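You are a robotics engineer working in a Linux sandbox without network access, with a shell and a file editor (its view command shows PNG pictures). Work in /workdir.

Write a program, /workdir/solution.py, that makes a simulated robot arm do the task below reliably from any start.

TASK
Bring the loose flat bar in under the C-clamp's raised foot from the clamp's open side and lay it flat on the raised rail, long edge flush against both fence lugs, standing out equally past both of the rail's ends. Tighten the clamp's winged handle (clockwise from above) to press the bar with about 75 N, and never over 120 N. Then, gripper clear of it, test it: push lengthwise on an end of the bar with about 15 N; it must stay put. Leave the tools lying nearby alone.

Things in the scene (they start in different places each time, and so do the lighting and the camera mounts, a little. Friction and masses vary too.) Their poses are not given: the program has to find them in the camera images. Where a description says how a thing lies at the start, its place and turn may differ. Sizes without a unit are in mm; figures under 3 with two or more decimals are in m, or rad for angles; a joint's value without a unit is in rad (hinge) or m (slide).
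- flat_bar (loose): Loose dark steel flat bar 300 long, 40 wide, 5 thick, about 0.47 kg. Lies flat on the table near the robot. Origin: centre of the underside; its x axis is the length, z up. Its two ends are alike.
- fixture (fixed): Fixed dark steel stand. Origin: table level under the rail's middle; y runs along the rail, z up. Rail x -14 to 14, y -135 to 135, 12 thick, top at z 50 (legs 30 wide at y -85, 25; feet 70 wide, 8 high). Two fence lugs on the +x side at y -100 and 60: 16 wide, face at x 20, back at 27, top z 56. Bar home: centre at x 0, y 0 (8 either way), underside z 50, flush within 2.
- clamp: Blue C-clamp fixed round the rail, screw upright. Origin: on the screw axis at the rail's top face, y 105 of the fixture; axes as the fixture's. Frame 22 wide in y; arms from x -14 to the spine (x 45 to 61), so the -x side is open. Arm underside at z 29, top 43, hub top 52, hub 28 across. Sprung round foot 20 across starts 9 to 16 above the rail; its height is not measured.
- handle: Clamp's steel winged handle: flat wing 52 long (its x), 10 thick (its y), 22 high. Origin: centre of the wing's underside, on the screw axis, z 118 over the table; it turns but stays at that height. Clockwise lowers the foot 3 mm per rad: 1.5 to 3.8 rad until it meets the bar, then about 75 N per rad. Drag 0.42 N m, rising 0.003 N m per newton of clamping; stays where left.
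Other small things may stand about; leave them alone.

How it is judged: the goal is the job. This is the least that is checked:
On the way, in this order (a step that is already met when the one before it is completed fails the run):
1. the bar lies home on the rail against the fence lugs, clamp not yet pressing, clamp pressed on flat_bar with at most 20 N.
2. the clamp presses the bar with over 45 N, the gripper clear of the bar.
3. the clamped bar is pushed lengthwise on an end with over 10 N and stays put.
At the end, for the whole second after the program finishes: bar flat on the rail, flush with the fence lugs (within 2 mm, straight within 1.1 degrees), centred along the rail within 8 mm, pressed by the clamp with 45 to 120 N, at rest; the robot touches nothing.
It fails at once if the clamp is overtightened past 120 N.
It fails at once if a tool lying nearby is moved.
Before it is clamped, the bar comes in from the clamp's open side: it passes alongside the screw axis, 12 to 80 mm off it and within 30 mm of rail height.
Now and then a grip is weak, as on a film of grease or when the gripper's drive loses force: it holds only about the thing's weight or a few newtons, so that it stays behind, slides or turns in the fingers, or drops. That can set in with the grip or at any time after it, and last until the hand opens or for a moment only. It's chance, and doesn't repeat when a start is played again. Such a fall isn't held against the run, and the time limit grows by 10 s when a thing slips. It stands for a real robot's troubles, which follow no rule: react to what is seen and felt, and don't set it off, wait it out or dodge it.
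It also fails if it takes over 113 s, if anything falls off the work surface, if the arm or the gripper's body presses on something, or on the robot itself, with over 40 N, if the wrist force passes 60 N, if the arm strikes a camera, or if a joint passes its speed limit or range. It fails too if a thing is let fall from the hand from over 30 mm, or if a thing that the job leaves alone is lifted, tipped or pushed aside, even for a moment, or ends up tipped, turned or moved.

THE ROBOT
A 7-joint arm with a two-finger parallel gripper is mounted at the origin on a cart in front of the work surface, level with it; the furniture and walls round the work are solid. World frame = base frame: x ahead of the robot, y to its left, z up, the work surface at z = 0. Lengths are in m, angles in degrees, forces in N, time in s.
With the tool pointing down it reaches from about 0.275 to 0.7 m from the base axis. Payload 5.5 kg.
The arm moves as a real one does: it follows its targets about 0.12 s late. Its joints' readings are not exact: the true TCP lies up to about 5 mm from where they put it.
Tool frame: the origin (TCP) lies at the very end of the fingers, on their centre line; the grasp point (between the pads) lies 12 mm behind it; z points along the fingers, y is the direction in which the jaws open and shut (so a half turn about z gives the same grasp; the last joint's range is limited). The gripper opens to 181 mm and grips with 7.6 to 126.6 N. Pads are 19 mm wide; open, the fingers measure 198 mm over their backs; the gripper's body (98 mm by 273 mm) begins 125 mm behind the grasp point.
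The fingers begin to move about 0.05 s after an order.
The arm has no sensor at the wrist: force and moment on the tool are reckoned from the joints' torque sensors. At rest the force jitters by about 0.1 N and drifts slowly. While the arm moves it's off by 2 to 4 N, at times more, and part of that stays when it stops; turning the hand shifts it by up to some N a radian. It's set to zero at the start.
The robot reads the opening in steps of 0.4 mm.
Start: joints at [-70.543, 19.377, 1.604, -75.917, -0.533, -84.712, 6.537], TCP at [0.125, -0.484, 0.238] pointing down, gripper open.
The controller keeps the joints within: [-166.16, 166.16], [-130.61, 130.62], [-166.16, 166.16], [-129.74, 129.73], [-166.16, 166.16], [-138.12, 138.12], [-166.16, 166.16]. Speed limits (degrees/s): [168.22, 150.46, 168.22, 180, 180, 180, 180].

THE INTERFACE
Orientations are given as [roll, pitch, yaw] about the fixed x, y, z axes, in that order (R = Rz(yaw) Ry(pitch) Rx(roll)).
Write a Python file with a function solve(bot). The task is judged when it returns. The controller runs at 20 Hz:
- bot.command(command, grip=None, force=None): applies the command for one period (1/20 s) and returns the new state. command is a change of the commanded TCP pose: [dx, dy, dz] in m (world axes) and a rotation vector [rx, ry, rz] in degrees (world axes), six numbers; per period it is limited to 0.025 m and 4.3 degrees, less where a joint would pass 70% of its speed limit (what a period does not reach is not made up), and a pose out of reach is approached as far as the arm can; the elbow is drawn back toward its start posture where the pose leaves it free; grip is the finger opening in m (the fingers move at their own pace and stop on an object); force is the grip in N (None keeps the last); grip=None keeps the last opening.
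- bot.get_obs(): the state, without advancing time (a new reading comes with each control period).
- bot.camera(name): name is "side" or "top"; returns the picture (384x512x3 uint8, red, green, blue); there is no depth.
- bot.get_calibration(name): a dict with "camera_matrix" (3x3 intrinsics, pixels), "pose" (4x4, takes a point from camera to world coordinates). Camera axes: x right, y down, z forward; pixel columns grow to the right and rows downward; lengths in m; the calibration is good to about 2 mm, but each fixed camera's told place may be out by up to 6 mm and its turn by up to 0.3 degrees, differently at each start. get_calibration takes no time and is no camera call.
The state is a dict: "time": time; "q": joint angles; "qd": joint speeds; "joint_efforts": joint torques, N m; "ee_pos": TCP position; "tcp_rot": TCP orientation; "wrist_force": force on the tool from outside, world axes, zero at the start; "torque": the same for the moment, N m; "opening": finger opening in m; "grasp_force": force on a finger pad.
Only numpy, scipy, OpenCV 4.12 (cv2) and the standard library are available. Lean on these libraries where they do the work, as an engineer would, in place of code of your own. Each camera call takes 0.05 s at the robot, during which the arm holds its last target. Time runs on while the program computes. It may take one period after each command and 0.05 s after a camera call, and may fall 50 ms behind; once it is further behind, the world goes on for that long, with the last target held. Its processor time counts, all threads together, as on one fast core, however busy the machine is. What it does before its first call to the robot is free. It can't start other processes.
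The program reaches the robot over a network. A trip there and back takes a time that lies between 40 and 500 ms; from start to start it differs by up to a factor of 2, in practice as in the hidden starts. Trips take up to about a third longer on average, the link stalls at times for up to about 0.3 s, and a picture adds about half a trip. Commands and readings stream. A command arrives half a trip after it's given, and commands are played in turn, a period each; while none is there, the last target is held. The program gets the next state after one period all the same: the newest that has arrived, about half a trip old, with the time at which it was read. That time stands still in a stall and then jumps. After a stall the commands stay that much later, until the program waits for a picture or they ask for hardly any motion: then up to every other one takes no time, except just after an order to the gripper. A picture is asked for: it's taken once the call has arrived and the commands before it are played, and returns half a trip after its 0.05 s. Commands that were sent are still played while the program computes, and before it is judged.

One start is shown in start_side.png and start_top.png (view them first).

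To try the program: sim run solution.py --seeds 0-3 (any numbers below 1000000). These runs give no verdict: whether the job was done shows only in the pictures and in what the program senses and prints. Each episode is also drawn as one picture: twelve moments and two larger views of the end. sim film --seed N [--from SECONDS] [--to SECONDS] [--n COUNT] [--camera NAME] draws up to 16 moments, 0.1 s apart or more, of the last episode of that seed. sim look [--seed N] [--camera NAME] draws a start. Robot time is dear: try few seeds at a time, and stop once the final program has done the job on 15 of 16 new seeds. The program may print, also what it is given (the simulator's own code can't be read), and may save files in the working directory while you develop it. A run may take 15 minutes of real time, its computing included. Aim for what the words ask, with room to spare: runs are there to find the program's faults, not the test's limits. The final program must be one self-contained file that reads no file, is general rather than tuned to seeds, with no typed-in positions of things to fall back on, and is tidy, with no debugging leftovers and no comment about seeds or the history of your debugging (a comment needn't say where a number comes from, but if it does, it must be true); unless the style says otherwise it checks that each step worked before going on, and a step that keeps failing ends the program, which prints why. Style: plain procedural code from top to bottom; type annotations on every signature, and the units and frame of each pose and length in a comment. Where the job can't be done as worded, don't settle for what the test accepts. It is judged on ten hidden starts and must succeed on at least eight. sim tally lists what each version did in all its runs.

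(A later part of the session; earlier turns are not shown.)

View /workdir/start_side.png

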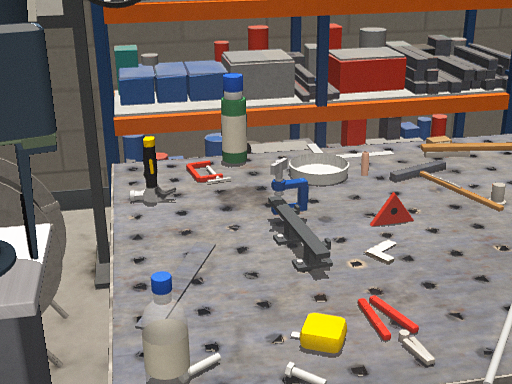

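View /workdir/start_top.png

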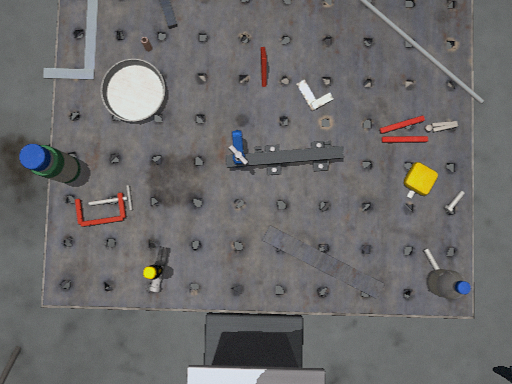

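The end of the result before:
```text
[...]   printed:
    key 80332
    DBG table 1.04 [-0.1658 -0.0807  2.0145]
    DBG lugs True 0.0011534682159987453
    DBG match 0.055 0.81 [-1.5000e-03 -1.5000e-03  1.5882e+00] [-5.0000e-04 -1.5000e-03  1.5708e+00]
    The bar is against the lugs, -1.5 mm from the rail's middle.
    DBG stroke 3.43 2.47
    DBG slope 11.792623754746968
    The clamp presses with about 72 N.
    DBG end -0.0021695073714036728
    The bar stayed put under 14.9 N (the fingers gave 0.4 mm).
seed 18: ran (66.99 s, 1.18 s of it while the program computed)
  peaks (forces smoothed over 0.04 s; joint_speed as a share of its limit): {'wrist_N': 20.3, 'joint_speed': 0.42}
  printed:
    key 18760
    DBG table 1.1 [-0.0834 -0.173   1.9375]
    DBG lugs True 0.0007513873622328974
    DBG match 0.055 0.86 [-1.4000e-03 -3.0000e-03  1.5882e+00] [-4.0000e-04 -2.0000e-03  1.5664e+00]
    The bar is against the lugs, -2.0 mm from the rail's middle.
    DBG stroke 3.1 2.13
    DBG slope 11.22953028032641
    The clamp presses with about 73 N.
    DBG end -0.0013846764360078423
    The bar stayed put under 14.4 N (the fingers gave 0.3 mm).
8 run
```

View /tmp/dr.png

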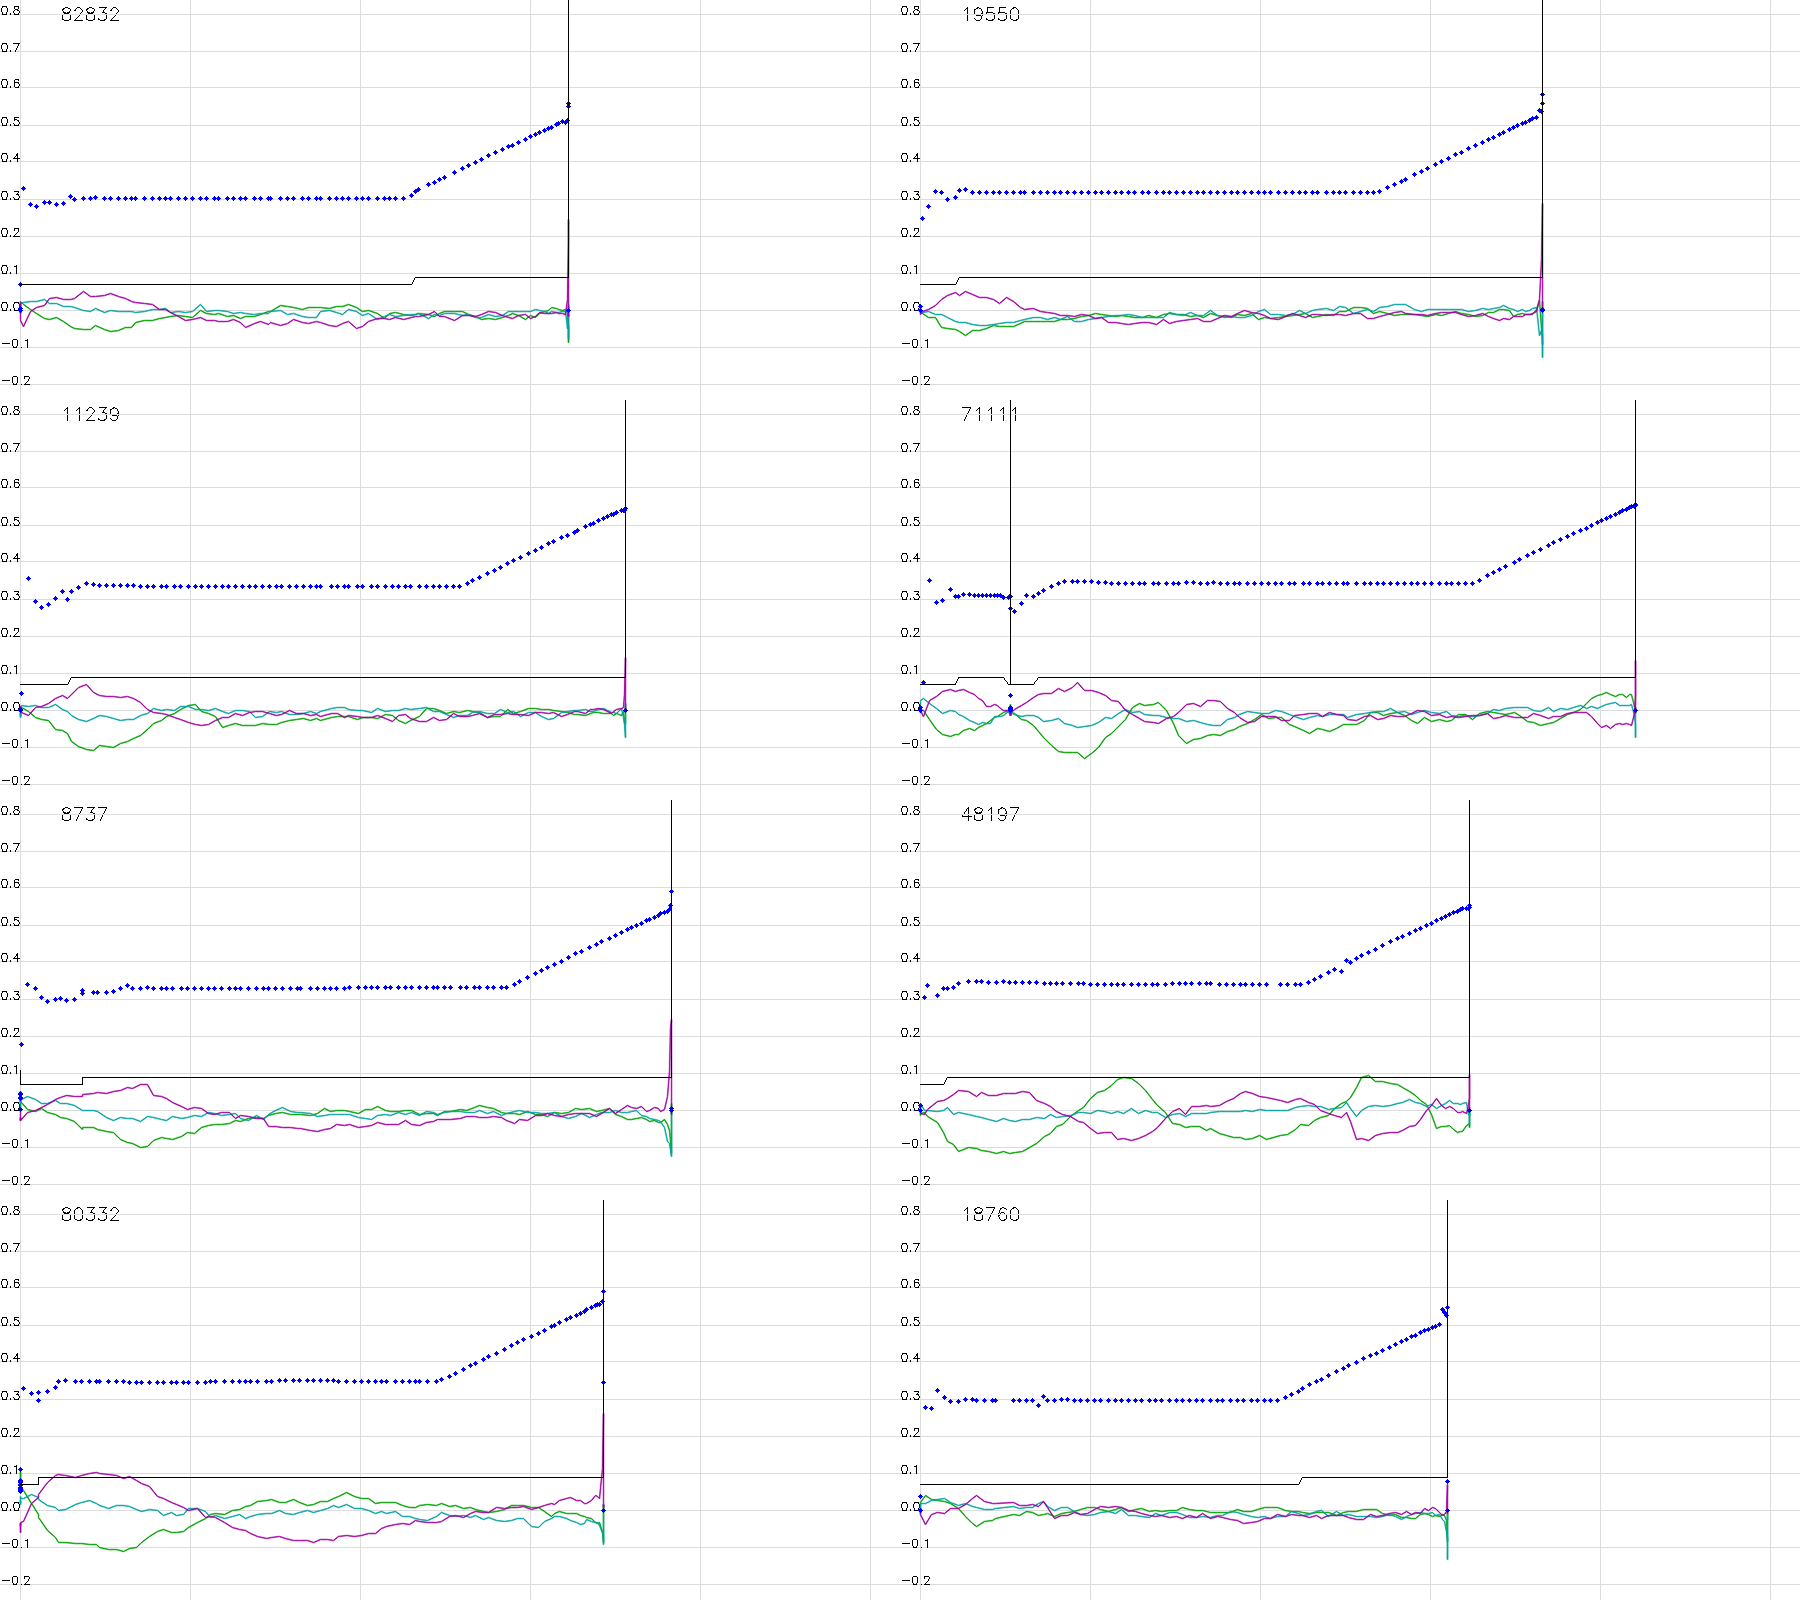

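```bash
cd /workdir; grep 'DBG \[' /tmp/o.txt; python3 dev/plot.py data/log71111.pkl 36 66; rm pics/look_*; for s in 12 $(seq 100 122); do sim look --seed $s --camera top; done >/tmp/l.txt; python3 -c "
import cv2,numpy as np
im=[cv2.imread(l.split()[1])[40:320,20:490] for l in open('/tmp/l.txt')]
im=[np.clip((i.astype(float)-np.median(i))*1.8+128,0,255).astype(np.uint8) for i in im]
cv2.imwrite('/tmp/mt.png',np.vstack([np.hstack(im[i:i+4]) for i in range(0,24,4)]))"
```

View /tmp/mt.png

View /tmp/p.png

```text
    DBG [ 0.53602347  0.07152241 -0.23299707] [0.00881791 0.00520096] 0.049176270446766576
    DBG [ 0.50113056  0.18293131 -0.1627308 ] [-1.66059050e-03  2.56451771e-05] 0.049241688455450724
    DBG [ 0.66853661  0.11218523 -0.12078697] [-0.00432364  0.00262935] 0.04919896879014378
    DBG [0.70964185 0.09974064 0.18299821] [ 0.00148738 -0.00257515] 0.049112190386700415
    DBG [ 0.58058353  0.12616636 -0.22050228] [0.00141588 0.00084845] 0.049184960657120635
    DBG [ 0.69638407 -0.03713616 -0.07514905] [0.0036027  0.00967356] 0.049179706279585365
    DBG [ 0.61115335  0.03560026 -0.06670336] [0.00595498 0.00160015] 0.049186524899525505
    DBG [ 0.65134339  0.05223558 -0.20959972] [-0.00066349 -0.00081686] 0.04912607381129386
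```

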